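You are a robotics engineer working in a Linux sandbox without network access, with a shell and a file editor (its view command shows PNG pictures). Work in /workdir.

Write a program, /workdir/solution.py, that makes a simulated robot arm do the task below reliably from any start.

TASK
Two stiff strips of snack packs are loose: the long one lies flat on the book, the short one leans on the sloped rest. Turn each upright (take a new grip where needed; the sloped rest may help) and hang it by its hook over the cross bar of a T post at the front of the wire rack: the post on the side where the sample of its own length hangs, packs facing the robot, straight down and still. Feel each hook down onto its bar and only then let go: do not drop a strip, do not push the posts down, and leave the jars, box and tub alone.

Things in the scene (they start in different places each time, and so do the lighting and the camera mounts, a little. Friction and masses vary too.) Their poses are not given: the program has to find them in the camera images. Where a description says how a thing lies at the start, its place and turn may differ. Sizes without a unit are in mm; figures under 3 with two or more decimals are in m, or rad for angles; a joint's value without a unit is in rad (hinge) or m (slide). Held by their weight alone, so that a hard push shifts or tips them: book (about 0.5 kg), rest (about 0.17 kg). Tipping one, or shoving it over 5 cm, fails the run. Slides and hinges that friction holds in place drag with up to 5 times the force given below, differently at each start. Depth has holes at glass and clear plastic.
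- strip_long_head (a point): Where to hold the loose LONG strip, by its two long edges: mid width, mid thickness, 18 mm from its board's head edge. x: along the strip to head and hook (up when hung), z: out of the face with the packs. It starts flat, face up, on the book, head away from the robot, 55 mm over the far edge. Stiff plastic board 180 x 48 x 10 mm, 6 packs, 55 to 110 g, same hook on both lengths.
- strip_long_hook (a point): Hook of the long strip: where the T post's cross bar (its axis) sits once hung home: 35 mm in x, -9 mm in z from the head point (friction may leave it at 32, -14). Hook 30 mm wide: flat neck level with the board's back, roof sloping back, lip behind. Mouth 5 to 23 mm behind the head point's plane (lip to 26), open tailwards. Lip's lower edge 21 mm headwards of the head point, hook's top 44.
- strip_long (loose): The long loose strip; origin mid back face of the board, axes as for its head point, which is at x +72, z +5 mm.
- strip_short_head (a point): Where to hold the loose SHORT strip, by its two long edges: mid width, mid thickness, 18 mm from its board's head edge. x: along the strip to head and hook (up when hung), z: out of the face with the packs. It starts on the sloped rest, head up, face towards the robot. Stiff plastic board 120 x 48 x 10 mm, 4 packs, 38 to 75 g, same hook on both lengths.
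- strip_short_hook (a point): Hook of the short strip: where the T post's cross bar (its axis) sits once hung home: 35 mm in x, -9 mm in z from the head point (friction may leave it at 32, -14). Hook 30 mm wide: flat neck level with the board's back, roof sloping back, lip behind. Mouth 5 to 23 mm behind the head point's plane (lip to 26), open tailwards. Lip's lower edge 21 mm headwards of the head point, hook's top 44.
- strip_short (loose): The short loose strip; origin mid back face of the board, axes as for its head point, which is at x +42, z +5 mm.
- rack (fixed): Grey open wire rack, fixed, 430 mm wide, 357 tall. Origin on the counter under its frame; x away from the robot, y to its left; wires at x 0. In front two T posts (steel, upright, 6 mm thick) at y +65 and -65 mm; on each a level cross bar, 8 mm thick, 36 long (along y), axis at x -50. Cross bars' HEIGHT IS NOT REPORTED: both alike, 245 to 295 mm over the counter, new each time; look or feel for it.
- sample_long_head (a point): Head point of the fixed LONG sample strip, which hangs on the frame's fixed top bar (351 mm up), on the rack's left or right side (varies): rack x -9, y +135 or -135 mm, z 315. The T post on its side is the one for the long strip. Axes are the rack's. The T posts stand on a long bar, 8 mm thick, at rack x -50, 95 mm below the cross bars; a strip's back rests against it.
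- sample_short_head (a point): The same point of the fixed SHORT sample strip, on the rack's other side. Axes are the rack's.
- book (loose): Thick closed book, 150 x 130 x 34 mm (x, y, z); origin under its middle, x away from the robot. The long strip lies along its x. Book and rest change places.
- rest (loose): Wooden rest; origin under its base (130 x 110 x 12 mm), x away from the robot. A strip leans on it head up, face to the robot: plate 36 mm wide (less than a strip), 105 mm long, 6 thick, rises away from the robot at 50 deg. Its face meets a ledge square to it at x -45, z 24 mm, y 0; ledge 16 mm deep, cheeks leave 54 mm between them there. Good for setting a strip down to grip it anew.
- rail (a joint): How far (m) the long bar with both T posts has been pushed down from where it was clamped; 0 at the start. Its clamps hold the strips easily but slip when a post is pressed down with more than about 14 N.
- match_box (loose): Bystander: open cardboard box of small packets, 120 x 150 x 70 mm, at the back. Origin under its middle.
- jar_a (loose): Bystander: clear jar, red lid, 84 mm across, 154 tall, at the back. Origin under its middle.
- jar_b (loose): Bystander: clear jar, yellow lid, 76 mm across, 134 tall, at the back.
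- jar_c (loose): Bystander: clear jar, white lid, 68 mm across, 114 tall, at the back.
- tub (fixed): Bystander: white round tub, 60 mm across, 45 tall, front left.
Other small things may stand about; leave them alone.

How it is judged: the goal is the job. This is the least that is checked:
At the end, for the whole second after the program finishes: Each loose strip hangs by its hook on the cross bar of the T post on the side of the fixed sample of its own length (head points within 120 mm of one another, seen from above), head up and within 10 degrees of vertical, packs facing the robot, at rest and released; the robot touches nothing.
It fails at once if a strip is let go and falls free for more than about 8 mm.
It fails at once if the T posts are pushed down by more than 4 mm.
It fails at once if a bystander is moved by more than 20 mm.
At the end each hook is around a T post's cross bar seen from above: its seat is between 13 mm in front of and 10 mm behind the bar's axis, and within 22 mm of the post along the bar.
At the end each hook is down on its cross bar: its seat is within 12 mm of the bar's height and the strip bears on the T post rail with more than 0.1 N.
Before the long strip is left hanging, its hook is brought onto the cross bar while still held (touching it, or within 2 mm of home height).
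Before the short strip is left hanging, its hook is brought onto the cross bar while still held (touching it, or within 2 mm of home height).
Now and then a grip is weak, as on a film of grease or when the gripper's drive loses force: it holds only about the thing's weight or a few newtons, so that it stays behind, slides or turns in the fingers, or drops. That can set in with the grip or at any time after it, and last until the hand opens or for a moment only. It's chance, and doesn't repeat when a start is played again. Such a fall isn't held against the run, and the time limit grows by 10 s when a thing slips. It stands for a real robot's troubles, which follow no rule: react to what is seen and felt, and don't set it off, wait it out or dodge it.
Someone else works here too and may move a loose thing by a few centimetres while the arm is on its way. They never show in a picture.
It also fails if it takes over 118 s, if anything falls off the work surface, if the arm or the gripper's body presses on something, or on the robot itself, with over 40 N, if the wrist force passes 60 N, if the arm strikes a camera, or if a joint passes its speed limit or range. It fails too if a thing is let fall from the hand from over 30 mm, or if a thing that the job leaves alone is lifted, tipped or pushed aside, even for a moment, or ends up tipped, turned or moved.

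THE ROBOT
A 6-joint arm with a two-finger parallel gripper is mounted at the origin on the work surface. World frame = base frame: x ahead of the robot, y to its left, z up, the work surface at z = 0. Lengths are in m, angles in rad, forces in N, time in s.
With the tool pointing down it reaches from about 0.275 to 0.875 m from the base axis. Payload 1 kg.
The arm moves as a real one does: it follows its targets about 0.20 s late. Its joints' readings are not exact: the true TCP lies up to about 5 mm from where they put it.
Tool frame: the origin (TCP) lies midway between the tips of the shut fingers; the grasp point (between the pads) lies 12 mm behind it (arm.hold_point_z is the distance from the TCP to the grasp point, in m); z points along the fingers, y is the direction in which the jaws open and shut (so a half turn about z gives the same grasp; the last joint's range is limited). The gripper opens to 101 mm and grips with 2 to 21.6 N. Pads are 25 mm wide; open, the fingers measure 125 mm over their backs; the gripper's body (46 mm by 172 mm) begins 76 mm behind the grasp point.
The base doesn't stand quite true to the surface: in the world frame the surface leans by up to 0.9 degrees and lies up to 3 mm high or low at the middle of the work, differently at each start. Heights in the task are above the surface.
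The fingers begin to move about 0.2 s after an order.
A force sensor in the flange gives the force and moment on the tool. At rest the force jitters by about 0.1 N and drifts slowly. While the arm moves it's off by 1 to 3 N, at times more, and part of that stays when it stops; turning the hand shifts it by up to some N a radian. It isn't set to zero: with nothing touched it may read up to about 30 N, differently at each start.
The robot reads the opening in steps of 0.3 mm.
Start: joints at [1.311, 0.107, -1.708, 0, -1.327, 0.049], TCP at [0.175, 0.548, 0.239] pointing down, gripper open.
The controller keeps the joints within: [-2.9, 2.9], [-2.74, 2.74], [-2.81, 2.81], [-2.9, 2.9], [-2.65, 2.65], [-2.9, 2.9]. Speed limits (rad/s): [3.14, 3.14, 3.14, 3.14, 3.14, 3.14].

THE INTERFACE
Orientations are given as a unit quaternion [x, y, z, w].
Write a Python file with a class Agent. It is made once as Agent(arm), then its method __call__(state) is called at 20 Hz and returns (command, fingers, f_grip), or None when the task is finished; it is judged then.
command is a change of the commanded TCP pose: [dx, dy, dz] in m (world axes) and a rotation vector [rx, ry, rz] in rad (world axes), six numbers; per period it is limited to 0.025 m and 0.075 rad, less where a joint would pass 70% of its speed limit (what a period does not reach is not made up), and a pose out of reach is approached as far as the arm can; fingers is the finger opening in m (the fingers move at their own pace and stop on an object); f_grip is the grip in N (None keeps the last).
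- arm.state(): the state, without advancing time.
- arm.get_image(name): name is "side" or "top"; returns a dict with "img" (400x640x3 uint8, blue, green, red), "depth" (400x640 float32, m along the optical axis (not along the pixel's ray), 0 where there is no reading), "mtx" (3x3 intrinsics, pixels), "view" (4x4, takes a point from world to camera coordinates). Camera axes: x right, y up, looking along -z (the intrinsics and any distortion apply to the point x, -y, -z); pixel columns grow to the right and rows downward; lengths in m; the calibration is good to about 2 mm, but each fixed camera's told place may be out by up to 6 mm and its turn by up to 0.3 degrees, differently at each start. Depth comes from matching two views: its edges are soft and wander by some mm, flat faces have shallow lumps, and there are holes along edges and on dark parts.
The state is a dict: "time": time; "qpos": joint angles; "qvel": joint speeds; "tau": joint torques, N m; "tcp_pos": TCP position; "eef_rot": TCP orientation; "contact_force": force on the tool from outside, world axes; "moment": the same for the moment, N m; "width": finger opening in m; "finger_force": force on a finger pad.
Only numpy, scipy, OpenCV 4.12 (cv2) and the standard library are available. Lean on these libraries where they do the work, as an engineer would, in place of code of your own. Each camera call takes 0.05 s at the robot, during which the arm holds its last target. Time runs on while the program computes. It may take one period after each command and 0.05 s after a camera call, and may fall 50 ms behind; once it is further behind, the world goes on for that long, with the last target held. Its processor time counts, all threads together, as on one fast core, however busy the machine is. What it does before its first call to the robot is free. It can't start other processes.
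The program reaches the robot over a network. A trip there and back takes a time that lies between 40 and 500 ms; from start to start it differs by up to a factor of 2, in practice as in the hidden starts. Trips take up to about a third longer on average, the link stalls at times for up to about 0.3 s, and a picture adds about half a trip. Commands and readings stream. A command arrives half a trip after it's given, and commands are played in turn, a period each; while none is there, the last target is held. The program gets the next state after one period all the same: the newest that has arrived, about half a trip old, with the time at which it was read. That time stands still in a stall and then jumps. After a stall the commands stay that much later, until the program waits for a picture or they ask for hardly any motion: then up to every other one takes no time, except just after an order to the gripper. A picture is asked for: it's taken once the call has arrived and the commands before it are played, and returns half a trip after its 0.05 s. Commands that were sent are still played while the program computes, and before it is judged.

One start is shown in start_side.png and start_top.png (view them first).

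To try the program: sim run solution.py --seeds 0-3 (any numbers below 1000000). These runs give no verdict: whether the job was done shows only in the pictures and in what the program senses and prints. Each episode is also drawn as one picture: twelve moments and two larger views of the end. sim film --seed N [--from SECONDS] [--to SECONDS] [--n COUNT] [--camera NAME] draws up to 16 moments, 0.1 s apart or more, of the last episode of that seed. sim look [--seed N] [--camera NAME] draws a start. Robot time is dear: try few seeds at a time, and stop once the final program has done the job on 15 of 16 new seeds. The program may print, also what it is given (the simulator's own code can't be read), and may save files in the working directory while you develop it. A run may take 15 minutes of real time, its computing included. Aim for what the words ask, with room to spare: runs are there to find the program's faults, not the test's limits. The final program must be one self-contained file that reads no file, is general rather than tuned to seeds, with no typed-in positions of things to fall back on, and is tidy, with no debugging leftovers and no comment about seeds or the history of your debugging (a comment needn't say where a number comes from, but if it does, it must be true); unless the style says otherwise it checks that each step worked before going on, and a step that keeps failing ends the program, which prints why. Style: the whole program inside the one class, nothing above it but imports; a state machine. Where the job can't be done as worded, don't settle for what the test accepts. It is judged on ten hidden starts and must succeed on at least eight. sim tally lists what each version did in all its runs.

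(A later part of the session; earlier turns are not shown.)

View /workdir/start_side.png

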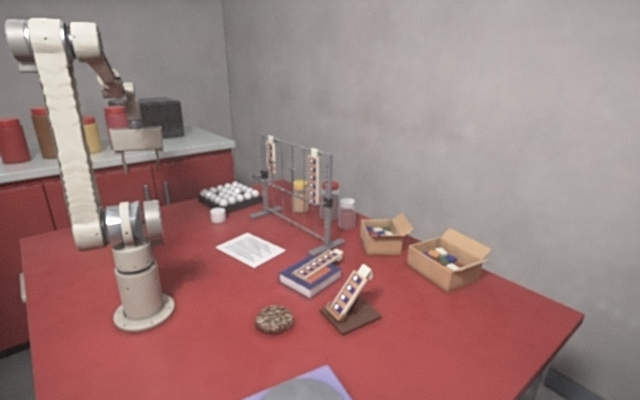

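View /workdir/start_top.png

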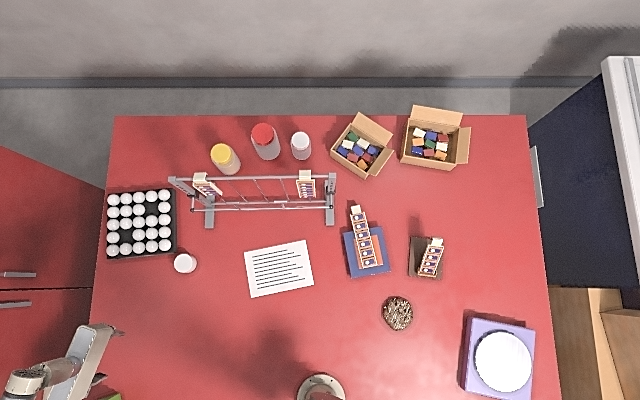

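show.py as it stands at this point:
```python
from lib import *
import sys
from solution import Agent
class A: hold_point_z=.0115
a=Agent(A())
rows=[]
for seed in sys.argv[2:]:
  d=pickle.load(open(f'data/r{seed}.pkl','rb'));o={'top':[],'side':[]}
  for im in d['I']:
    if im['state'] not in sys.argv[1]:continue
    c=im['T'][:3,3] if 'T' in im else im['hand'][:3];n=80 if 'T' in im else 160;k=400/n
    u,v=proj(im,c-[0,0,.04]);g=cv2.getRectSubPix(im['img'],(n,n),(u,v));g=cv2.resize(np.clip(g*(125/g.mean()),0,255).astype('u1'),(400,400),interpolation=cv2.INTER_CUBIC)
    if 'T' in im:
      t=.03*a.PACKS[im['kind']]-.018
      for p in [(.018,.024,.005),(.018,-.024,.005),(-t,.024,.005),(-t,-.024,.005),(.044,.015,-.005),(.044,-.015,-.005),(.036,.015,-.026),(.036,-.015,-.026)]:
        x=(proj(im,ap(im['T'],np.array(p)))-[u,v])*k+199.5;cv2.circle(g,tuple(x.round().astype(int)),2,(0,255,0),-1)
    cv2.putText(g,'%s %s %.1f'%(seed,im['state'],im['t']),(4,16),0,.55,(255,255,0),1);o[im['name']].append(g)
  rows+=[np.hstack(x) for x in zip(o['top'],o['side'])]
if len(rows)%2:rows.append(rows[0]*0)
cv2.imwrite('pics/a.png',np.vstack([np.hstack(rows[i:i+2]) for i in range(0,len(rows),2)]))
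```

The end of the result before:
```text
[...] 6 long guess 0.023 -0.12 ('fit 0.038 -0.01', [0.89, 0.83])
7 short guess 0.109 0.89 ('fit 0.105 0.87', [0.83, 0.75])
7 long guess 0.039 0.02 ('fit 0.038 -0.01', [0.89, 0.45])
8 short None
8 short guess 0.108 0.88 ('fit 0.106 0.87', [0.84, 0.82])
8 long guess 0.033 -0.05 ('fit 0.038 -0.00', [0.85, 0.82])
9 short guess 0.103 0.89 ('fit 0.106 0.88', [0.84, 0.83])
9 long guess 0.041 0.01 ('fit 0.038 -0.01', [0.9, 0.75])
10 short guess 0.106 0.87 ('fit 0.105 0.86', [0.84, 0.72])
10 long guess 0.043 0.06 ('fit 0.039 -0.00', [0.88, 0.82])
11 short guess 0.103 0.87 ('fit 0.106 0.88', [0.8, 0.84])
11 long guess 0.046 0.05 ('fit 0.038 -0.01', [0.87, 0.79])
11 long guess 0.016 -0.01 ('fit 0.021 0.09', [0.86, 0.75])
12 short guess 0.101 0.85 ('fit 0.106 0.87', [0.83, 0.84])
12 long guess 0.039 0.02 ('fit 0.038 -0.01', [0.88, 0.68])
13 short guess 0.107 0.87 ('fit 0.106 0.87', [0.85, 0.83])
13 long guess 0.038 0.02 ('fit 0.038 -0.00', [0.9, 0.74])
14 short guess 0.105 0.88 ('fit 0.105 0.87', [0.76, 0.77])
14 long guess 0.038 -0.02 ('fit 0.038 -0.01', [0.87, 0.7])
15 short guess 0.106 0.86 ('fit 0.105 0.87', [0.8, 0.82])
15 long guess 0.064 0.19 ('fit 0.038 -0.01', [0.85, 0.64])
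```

```bash
cd /workdir; md5sum solution.py; sim run solution.py --seeds 100-107 | tee f1.txt
```

```text
c5f73ca772cf275162f2e8dab3ce2065  solution.py
seed 100: ran (71.67 s, 0.62 s of it while the program computed)
  peaks (forces smoothed over 0.04 s; joint_speed as a share of its limit): {'wrist_N': 6.34, 'joint_speed': 0.48}
  printed:
    short strip: it has been moved; trying again.
    The short strip hangs on its post.
    The long strip hangs on its post.
seed 101: ran (66.1 s, 0.51 s of it while the program computed)
  peaks (forces smoothed over 0.04 s; joint_speed as a share of its limit): {'wrist_N': 5.97, 'joint_speed': 0.42}
  printed:
    The short strip hangs on its post.
    The long strip hangs on its post.
seed 102: ran (69.04 s, 0.47 s of it while the program computed)
  peaks (forces smoothed over 0.04 s; joint_speed as a share of its limit): {'wrist_N': 5.77, 'joint_speed': 0.46}
  printed:
    short strip: it is not seen lying face up; trying again.
    The short strip hangs on its post.
    The long strip hangs on its post.
seed 103: ran (65.14 s, 0.49 s of it while the program computed)
  peaks (forces smoothed over 0.04 s; joint_speed as a share of its limit): {'wrist_N': 5.84, 'joint_speed': 0.43}
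  printed:
    The short strip hangs on its post.
    The long strip hangs on its post.
seed 104: ran (76.03 s, 0.53 s of it while the program computed)
  peaks (forces smoothed over 0.04 s; joint_speed as a share of its limit): {'wrist_N': 7.39, 'joint_speed': 0.47}
  printed:
    The short strip hangs on its post.
    long strip: the grip did not take; trying again.
    The long strip hangs on its post.
seed 105: ran (70.72 s, 0.97 s of it while the program computed)
  peaks (forces smoothed over 0.04 s; joint_speed as a share of its limit): {'wrist_N': 7.0, 'joint_speed': 0.46}
  printed:
    short strip: it is not seen lying face up; trying again.
    The short strip hangs on its post.
    The long strip hangs on its post.
seed 106: ran (65.5 s, 0.55 s of it while the program computed)
  peaks (forces smoothed over 0.04 s; joint_speed as a share of its limit): {'wrist_N': 6.0, 'joint_speed': 0.41}
  printed:
    The short strip hangs on its post.
    The long strip hangs on its post.
seed 107: ran (63.16 s, 0.52 s of it while the program computed)
  peaks (forces smoothed over 0.04 s; joint_speed as a share of its limit): {'wrist_N': 6.15, 'joint_speed': 0.41}
  printed:
    The short strip hangs on its post.
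    The long strip hangs on its post.
seed 100 drawn, picture: /workdir/pics/film_56_100.png
seed 101 drawn, picture: /workdir/pics/film_56_101.png
seed 102 drawn, picture: /workdir/pics/film_56_102.png
seed 103 drawn, picture: /workdir/pics/film_56_103.png
seed 104 drawn, picture: /workdir/pics/film_56_104.png
seed 105 drawn, picture: /workdir/pics/film_56_105.png
seed 106 drawn, picture: /workdir/pics/film_56_106.png
seed 107 drawn, picture: /workdir/pics/film_56_107.png
8 run
```

```bash
cd /workdir; md5sum solution.py; sim run solution.py --seeds 108-115 | tee f2.txt | grep -v -E "drawn|printed"
cat > ends.py <<'E'
import cv2,numpy as np,re
for k,f in enumerate(('f1.txt','f2.txt')):
  o=[]
  for s,p in re.findall(r'seed (\d+) drawn, picture: (\S+)',open(f).read()):
    im=cv2.imread(p);t=cv2.resize(im[790:1030,110:510],(500,300),interpolation=cv2.INTER_CUBIC);t=cv2.copyMakeBorder(t,50,50,0,0,0)
    g=cv2.resize(im[805:985,810:945],(300,400),interpolation=cv2.INTER_CUBIC);g=np.clip(g*(125/g.mean()),0,255).astype('u1')
    cv2.putText(t,s,(5,35),0,1,(255,255,0),2);o.append(np.hstack([t,g]))
  cv2.imwrite(f'pics/ends{k}.png',np.vstack([np.hstack(o[i:i+2]) for i in range(0,8,2)]))
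E
python3 ends.py
```

View /workdir/pics/ends0.png

View /workdir/pics/ends1.png

```text
c5f73ca772cf275162f2e8dab3ce2065  solution.py
seed 108: ran (75.58 s, 0.73 s of it while the program computed)
  peaks (forces smoothed over 0.04 s; joint_speed as a share of its limit): {'wrist_N': 8.36, 'joint_speed': 0.45}
    short strip: it is not seen lying face up; trying again.
    The short strip hangs on its post.
    The long strip hangs on its post.
seed 109: ran (70.09 s, 1.5 s of it while the program computed)
  peaks (forces smoothed over 0.04 s; joint_speed as a share of its limit): {'wrist_N': 7.41, 'joint_speed': 0.48}
    The short strip hangs on its post.
    The long strip hangs on its post.
seed 110: ran (73.35 s, 0.61 s of it while the program computed)
  peaks (forces smoothed over 0.04 s; joint_speed as a share of its limit): {'wrist_N': 6.18, 'joint_speed': 0.47}
    The short strip hangs on its post.
    The long strip hangs on its post.
seed 111: ran (67.51 s, 0.53 s of it while the program computed)
  peaks (forces smoothed over 0.04 s; joint_speed as a share of its limit): {'wrist_N': 8.24, 'joint_speed': 0.45}
    The short strip hangs on its post.
    The long strip hangs on its post.
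seed 112: ran (69.68 s, 1.17 s of it while the program computed)
  peaks (forces smoothed over 0.04 s; joint_speed as a share of its limit): {'wrist_N': 6.93, 'joint_speed': 0.48}
    The short strip hangs on its post.
    The long strip hangs on its post.
seed 113: ran (70.78 s, 0.41 s of it while the program computed)
  peaks (forces smoothed over 0.04 s; joint_speed as a share of its limit): {'wrist_N': 6.8, 'joint_speed': 0.47}
    The short strip hangs on its post.
    The long strip hangs on its post.
seed 114: ran (15.66 s, 0.25 s of it while the program computed)
  peaks (forces smoothed over 0.04 s; joint_speed as a share of its limit): {'wrist_N': 2.02, 'joint_speed': 0.47}
    short strip: it is not seen lying face up; trying again.
    short strip: it is not seen lying face up; trying again.
    short strip: it is not seen lying face up; trying again.
    Stopping at the short strip: it is not seen lying face up, 4 times.
seed 115: ran (100.09 s, 1.13 s of it while the program computed)
  peaks (forces smoothed over 0.04 s; joint_speed as a share of its limit): {'wrist_N': 7.38, 'joint_speed': 0.36}
    The short strip hangs on its post.
    The long strip hangs on its post.
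8 run
```

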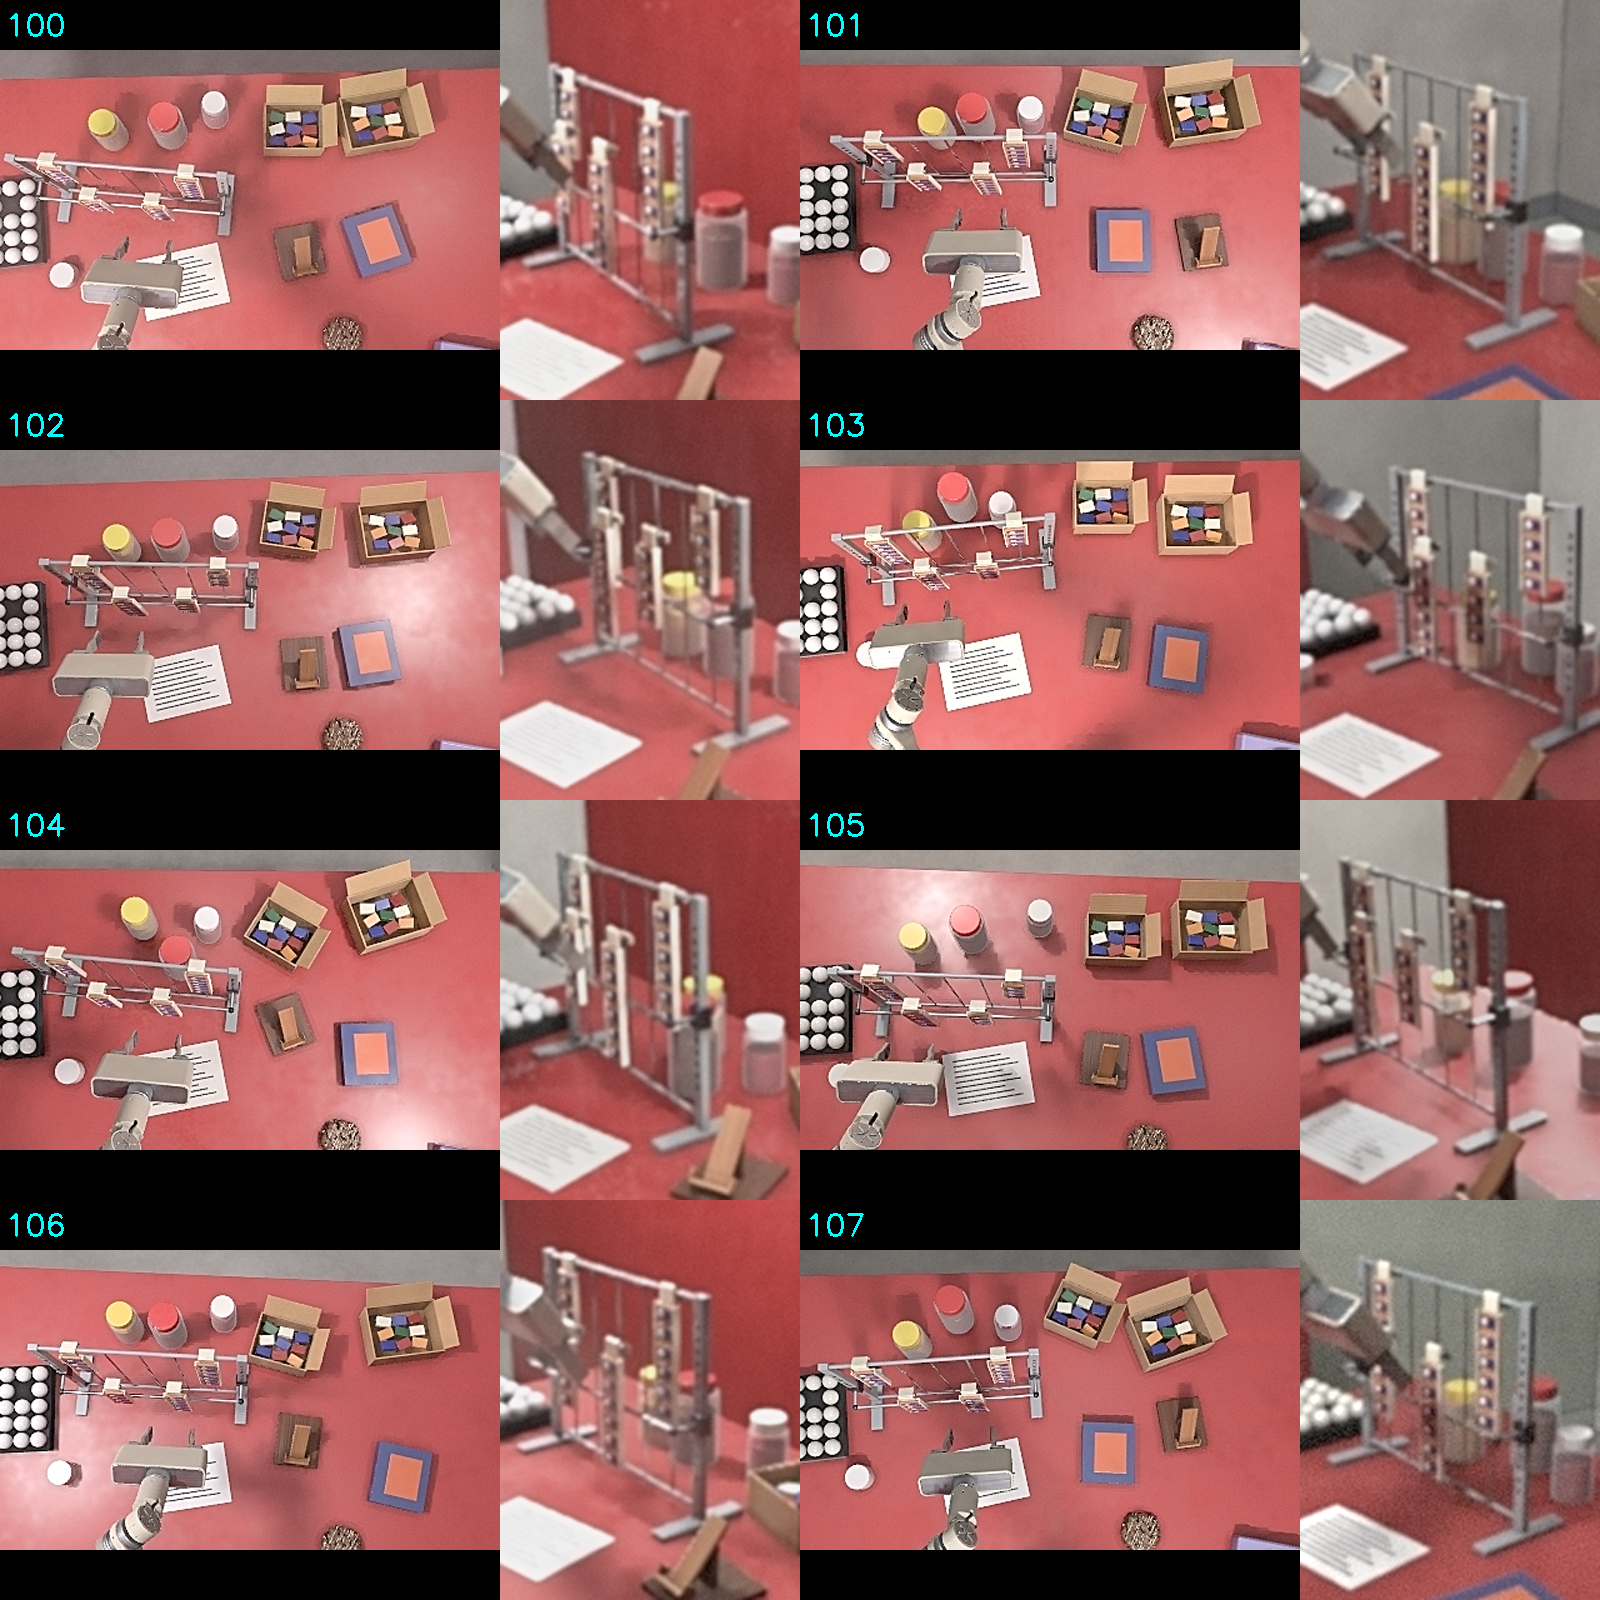

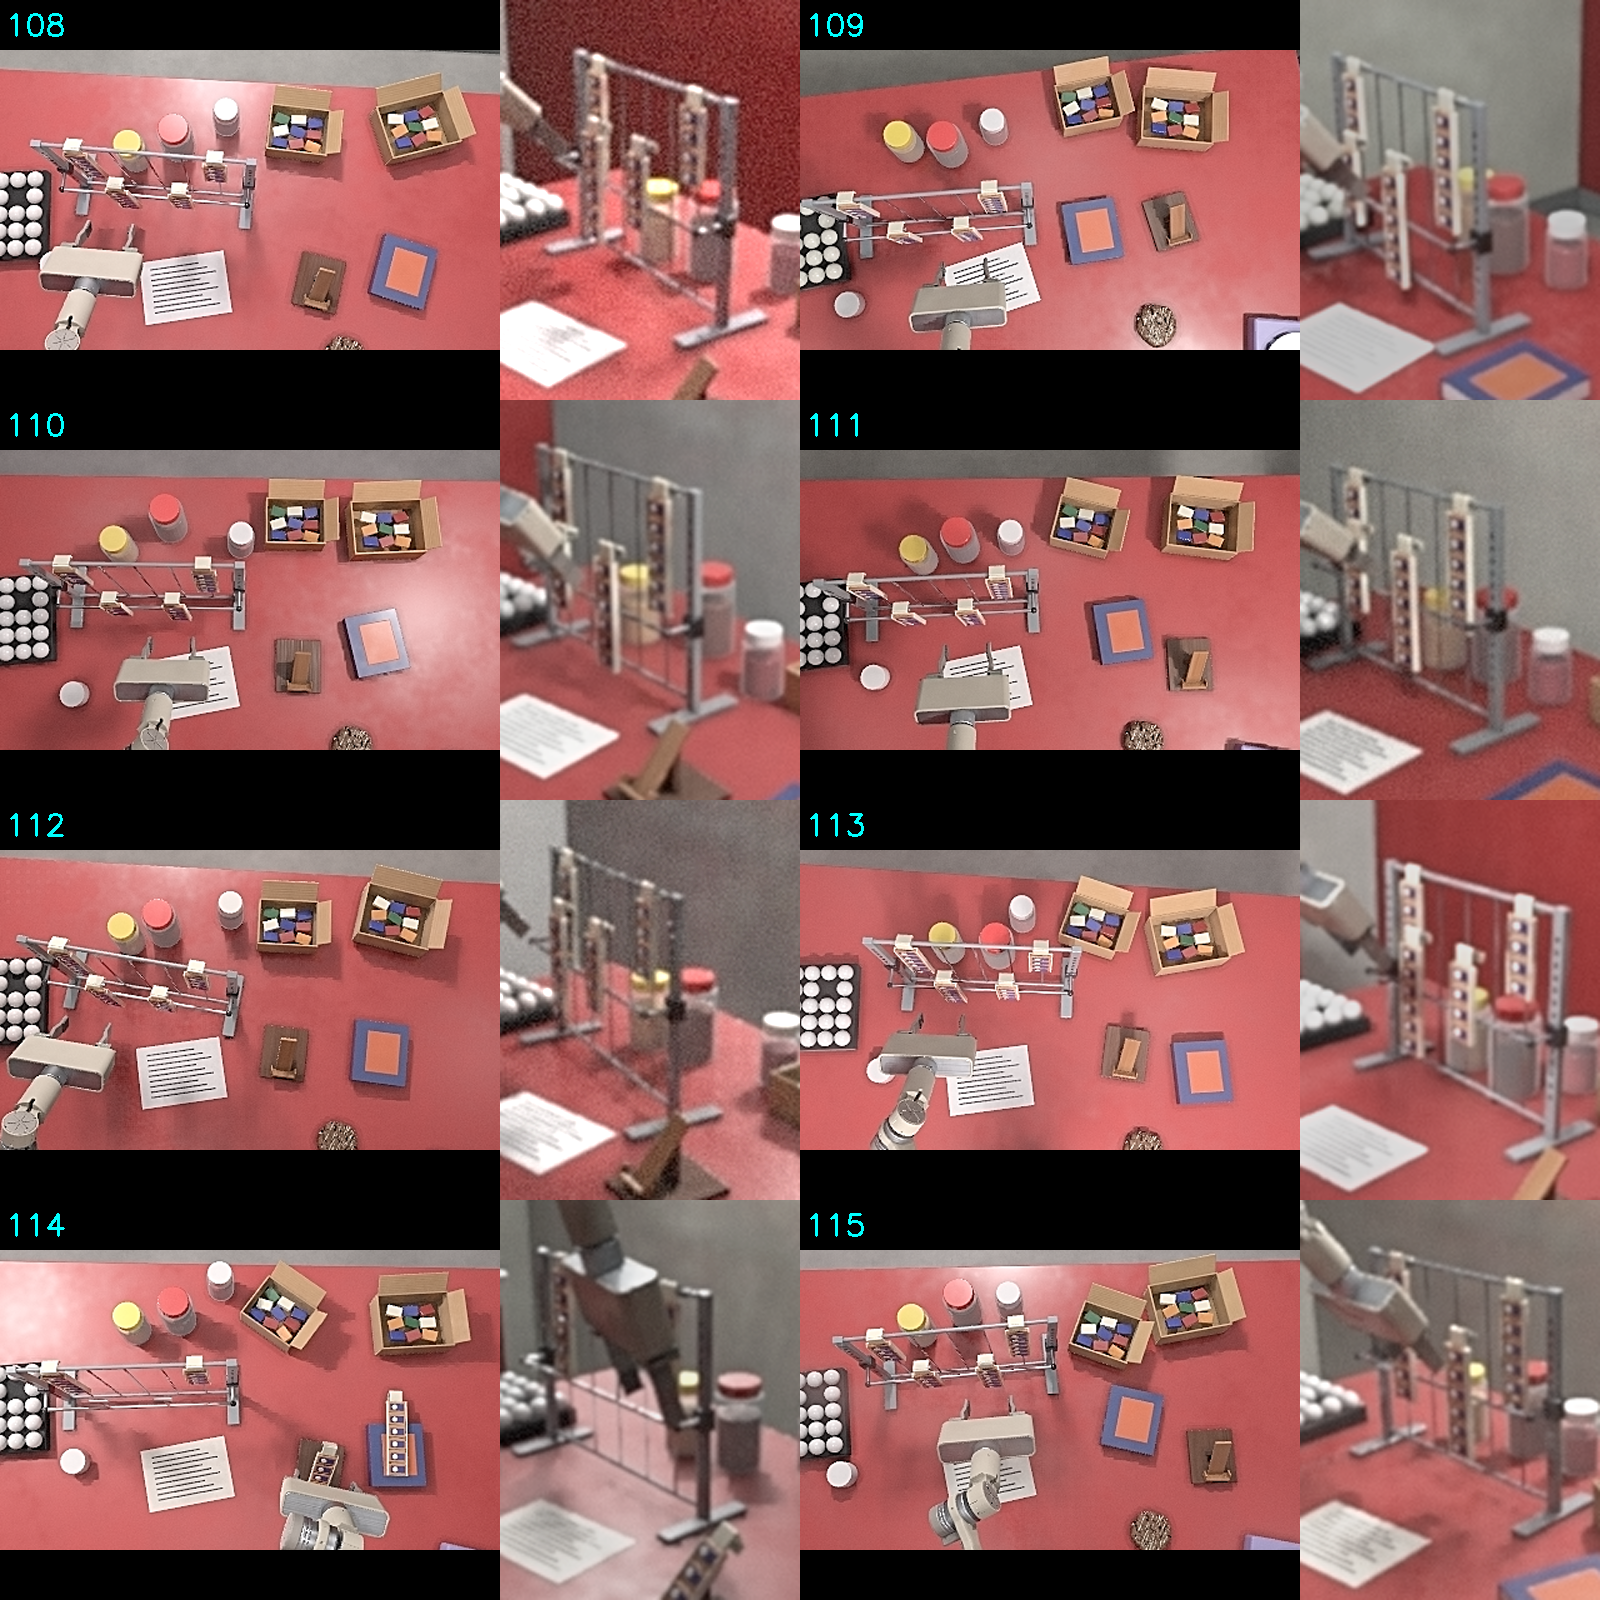

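```bash
cd /workdir; sim tally | tail -8; md5sum solution.py; grep -n -i -E "seed|dbg|pickle|open\(" solution.py; python3 - <<'E'
import cv2,re,numpy as np
p=dict(re.findall(r'seed (\d+) drawn, picture: (\S+)',open('f2.txt').read()))
cv2.imwrite('pics/a.png',np.vstack([cv2.imread(p[s])[:675] for s in('115','114')]))
E
mkdir -p dev; mv a.py b.py c.py d.py k.py ed.py ends.py inj.py lib.py pk.py probe*.py show.py tl.py vis.py dev.py devtail.py *.sh *.txt data dev/; rm -rf __pycache__; ls
```

View /workdir/pics/a.png

```text
version 5, dev.py: 2 runs, on seeds 0-1; peak wrist force 8 N, highest fall 0 mm, largest shift of a thing to be left alone 1 mm
version 6, dev.py: 8 runs, on seeds 2-9; peak wrist force 8 N, highest fall 0 mm, largest shift of a thing to be left alone 0 mm
version 7, dev.py: 8 runs, on seeds 3-4,10-15; peak wrist force 20 N, highest fall 5 mm, largest shift of a thing to be left alone 8 mm
version 8, dev.py: 4 runs, on seeds 10-12,15; peak wrist force 10 N, highest fall 0 mm, largest shift of a thing to be left alone 0 mm
version 9, dev.py: 4 runs, on seeds 0-1,5-6; peak wrist force 8 N, highest fall 82 mm, largest shift of a thing to be left alone 0 mm
version 10, dev.py: 4 runs, on seeds 0,5-6,11; peak wrist force 9 N, highest fall 3 mm, largest shift of a thing to be left alone 0 mm
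version 11, dev.py: 2 runs, on seeds 0,11; peak wrist force 9 N, highest fall 0 mm, largest shift of a thing to be left alone 0 mm
version 12, solution.py as it stands: 16 runs, on seeds 100-115; peak wrist force 8 N, highest fall 0 mm, largest shift of a thing to be left alone 1 mm
c5f73ca772cf275162f2e8dab3ce2065  solution.py
dev
pics
solution.py
start_side.png
start_top.png
```

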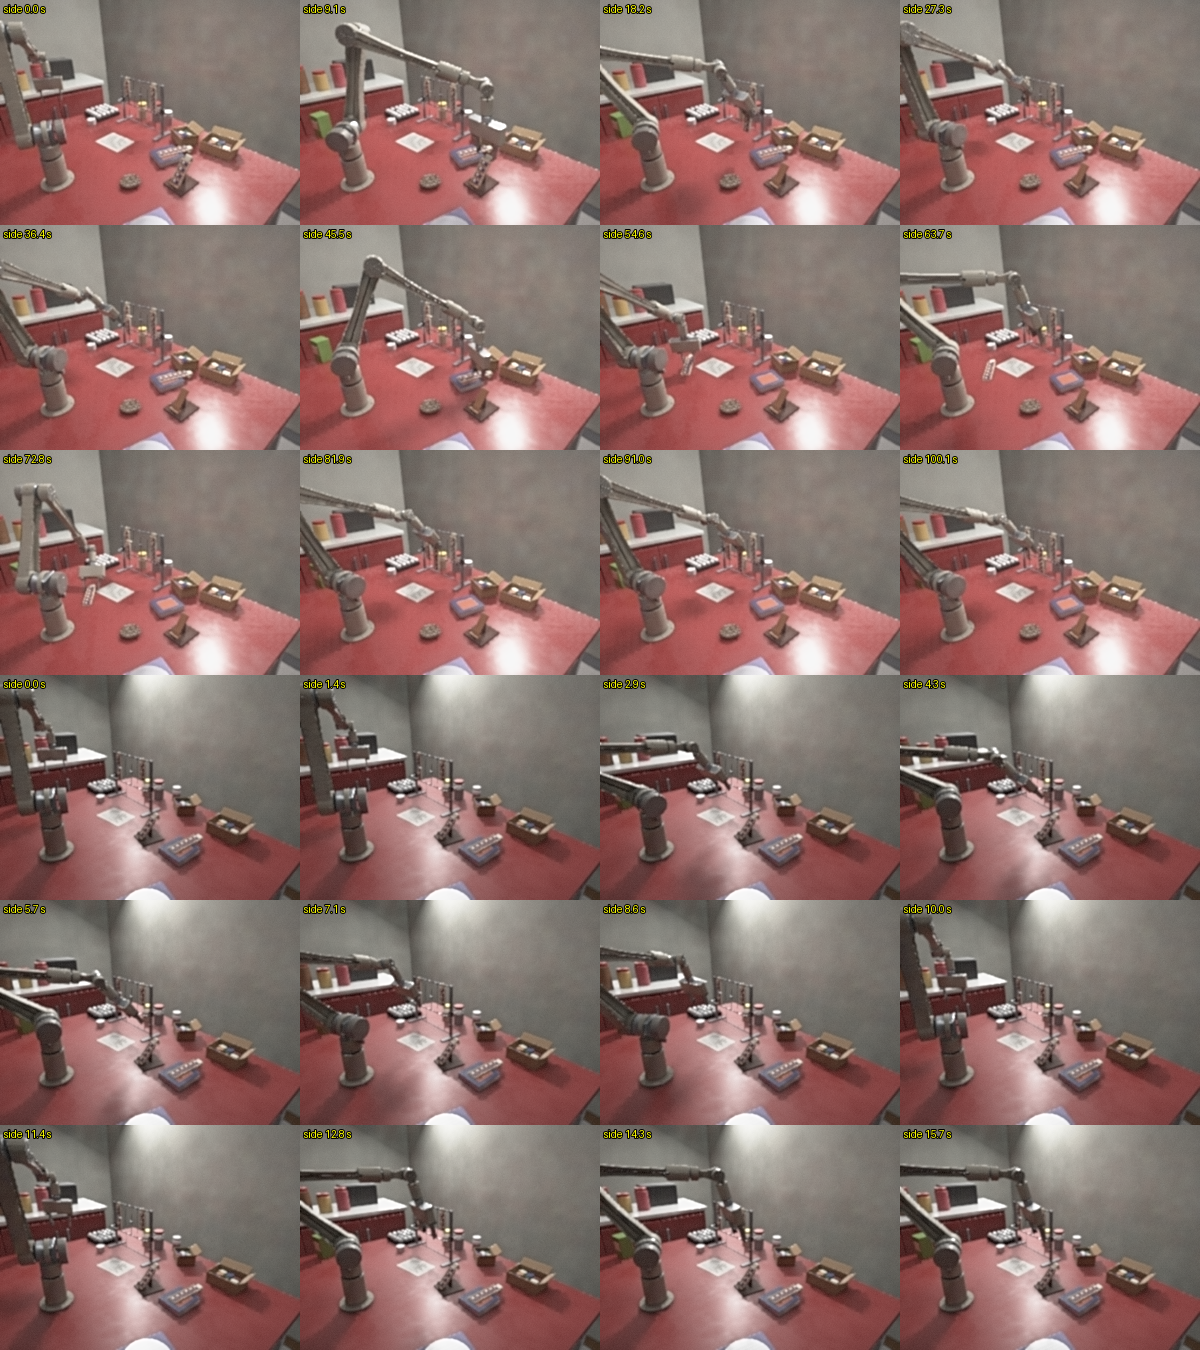

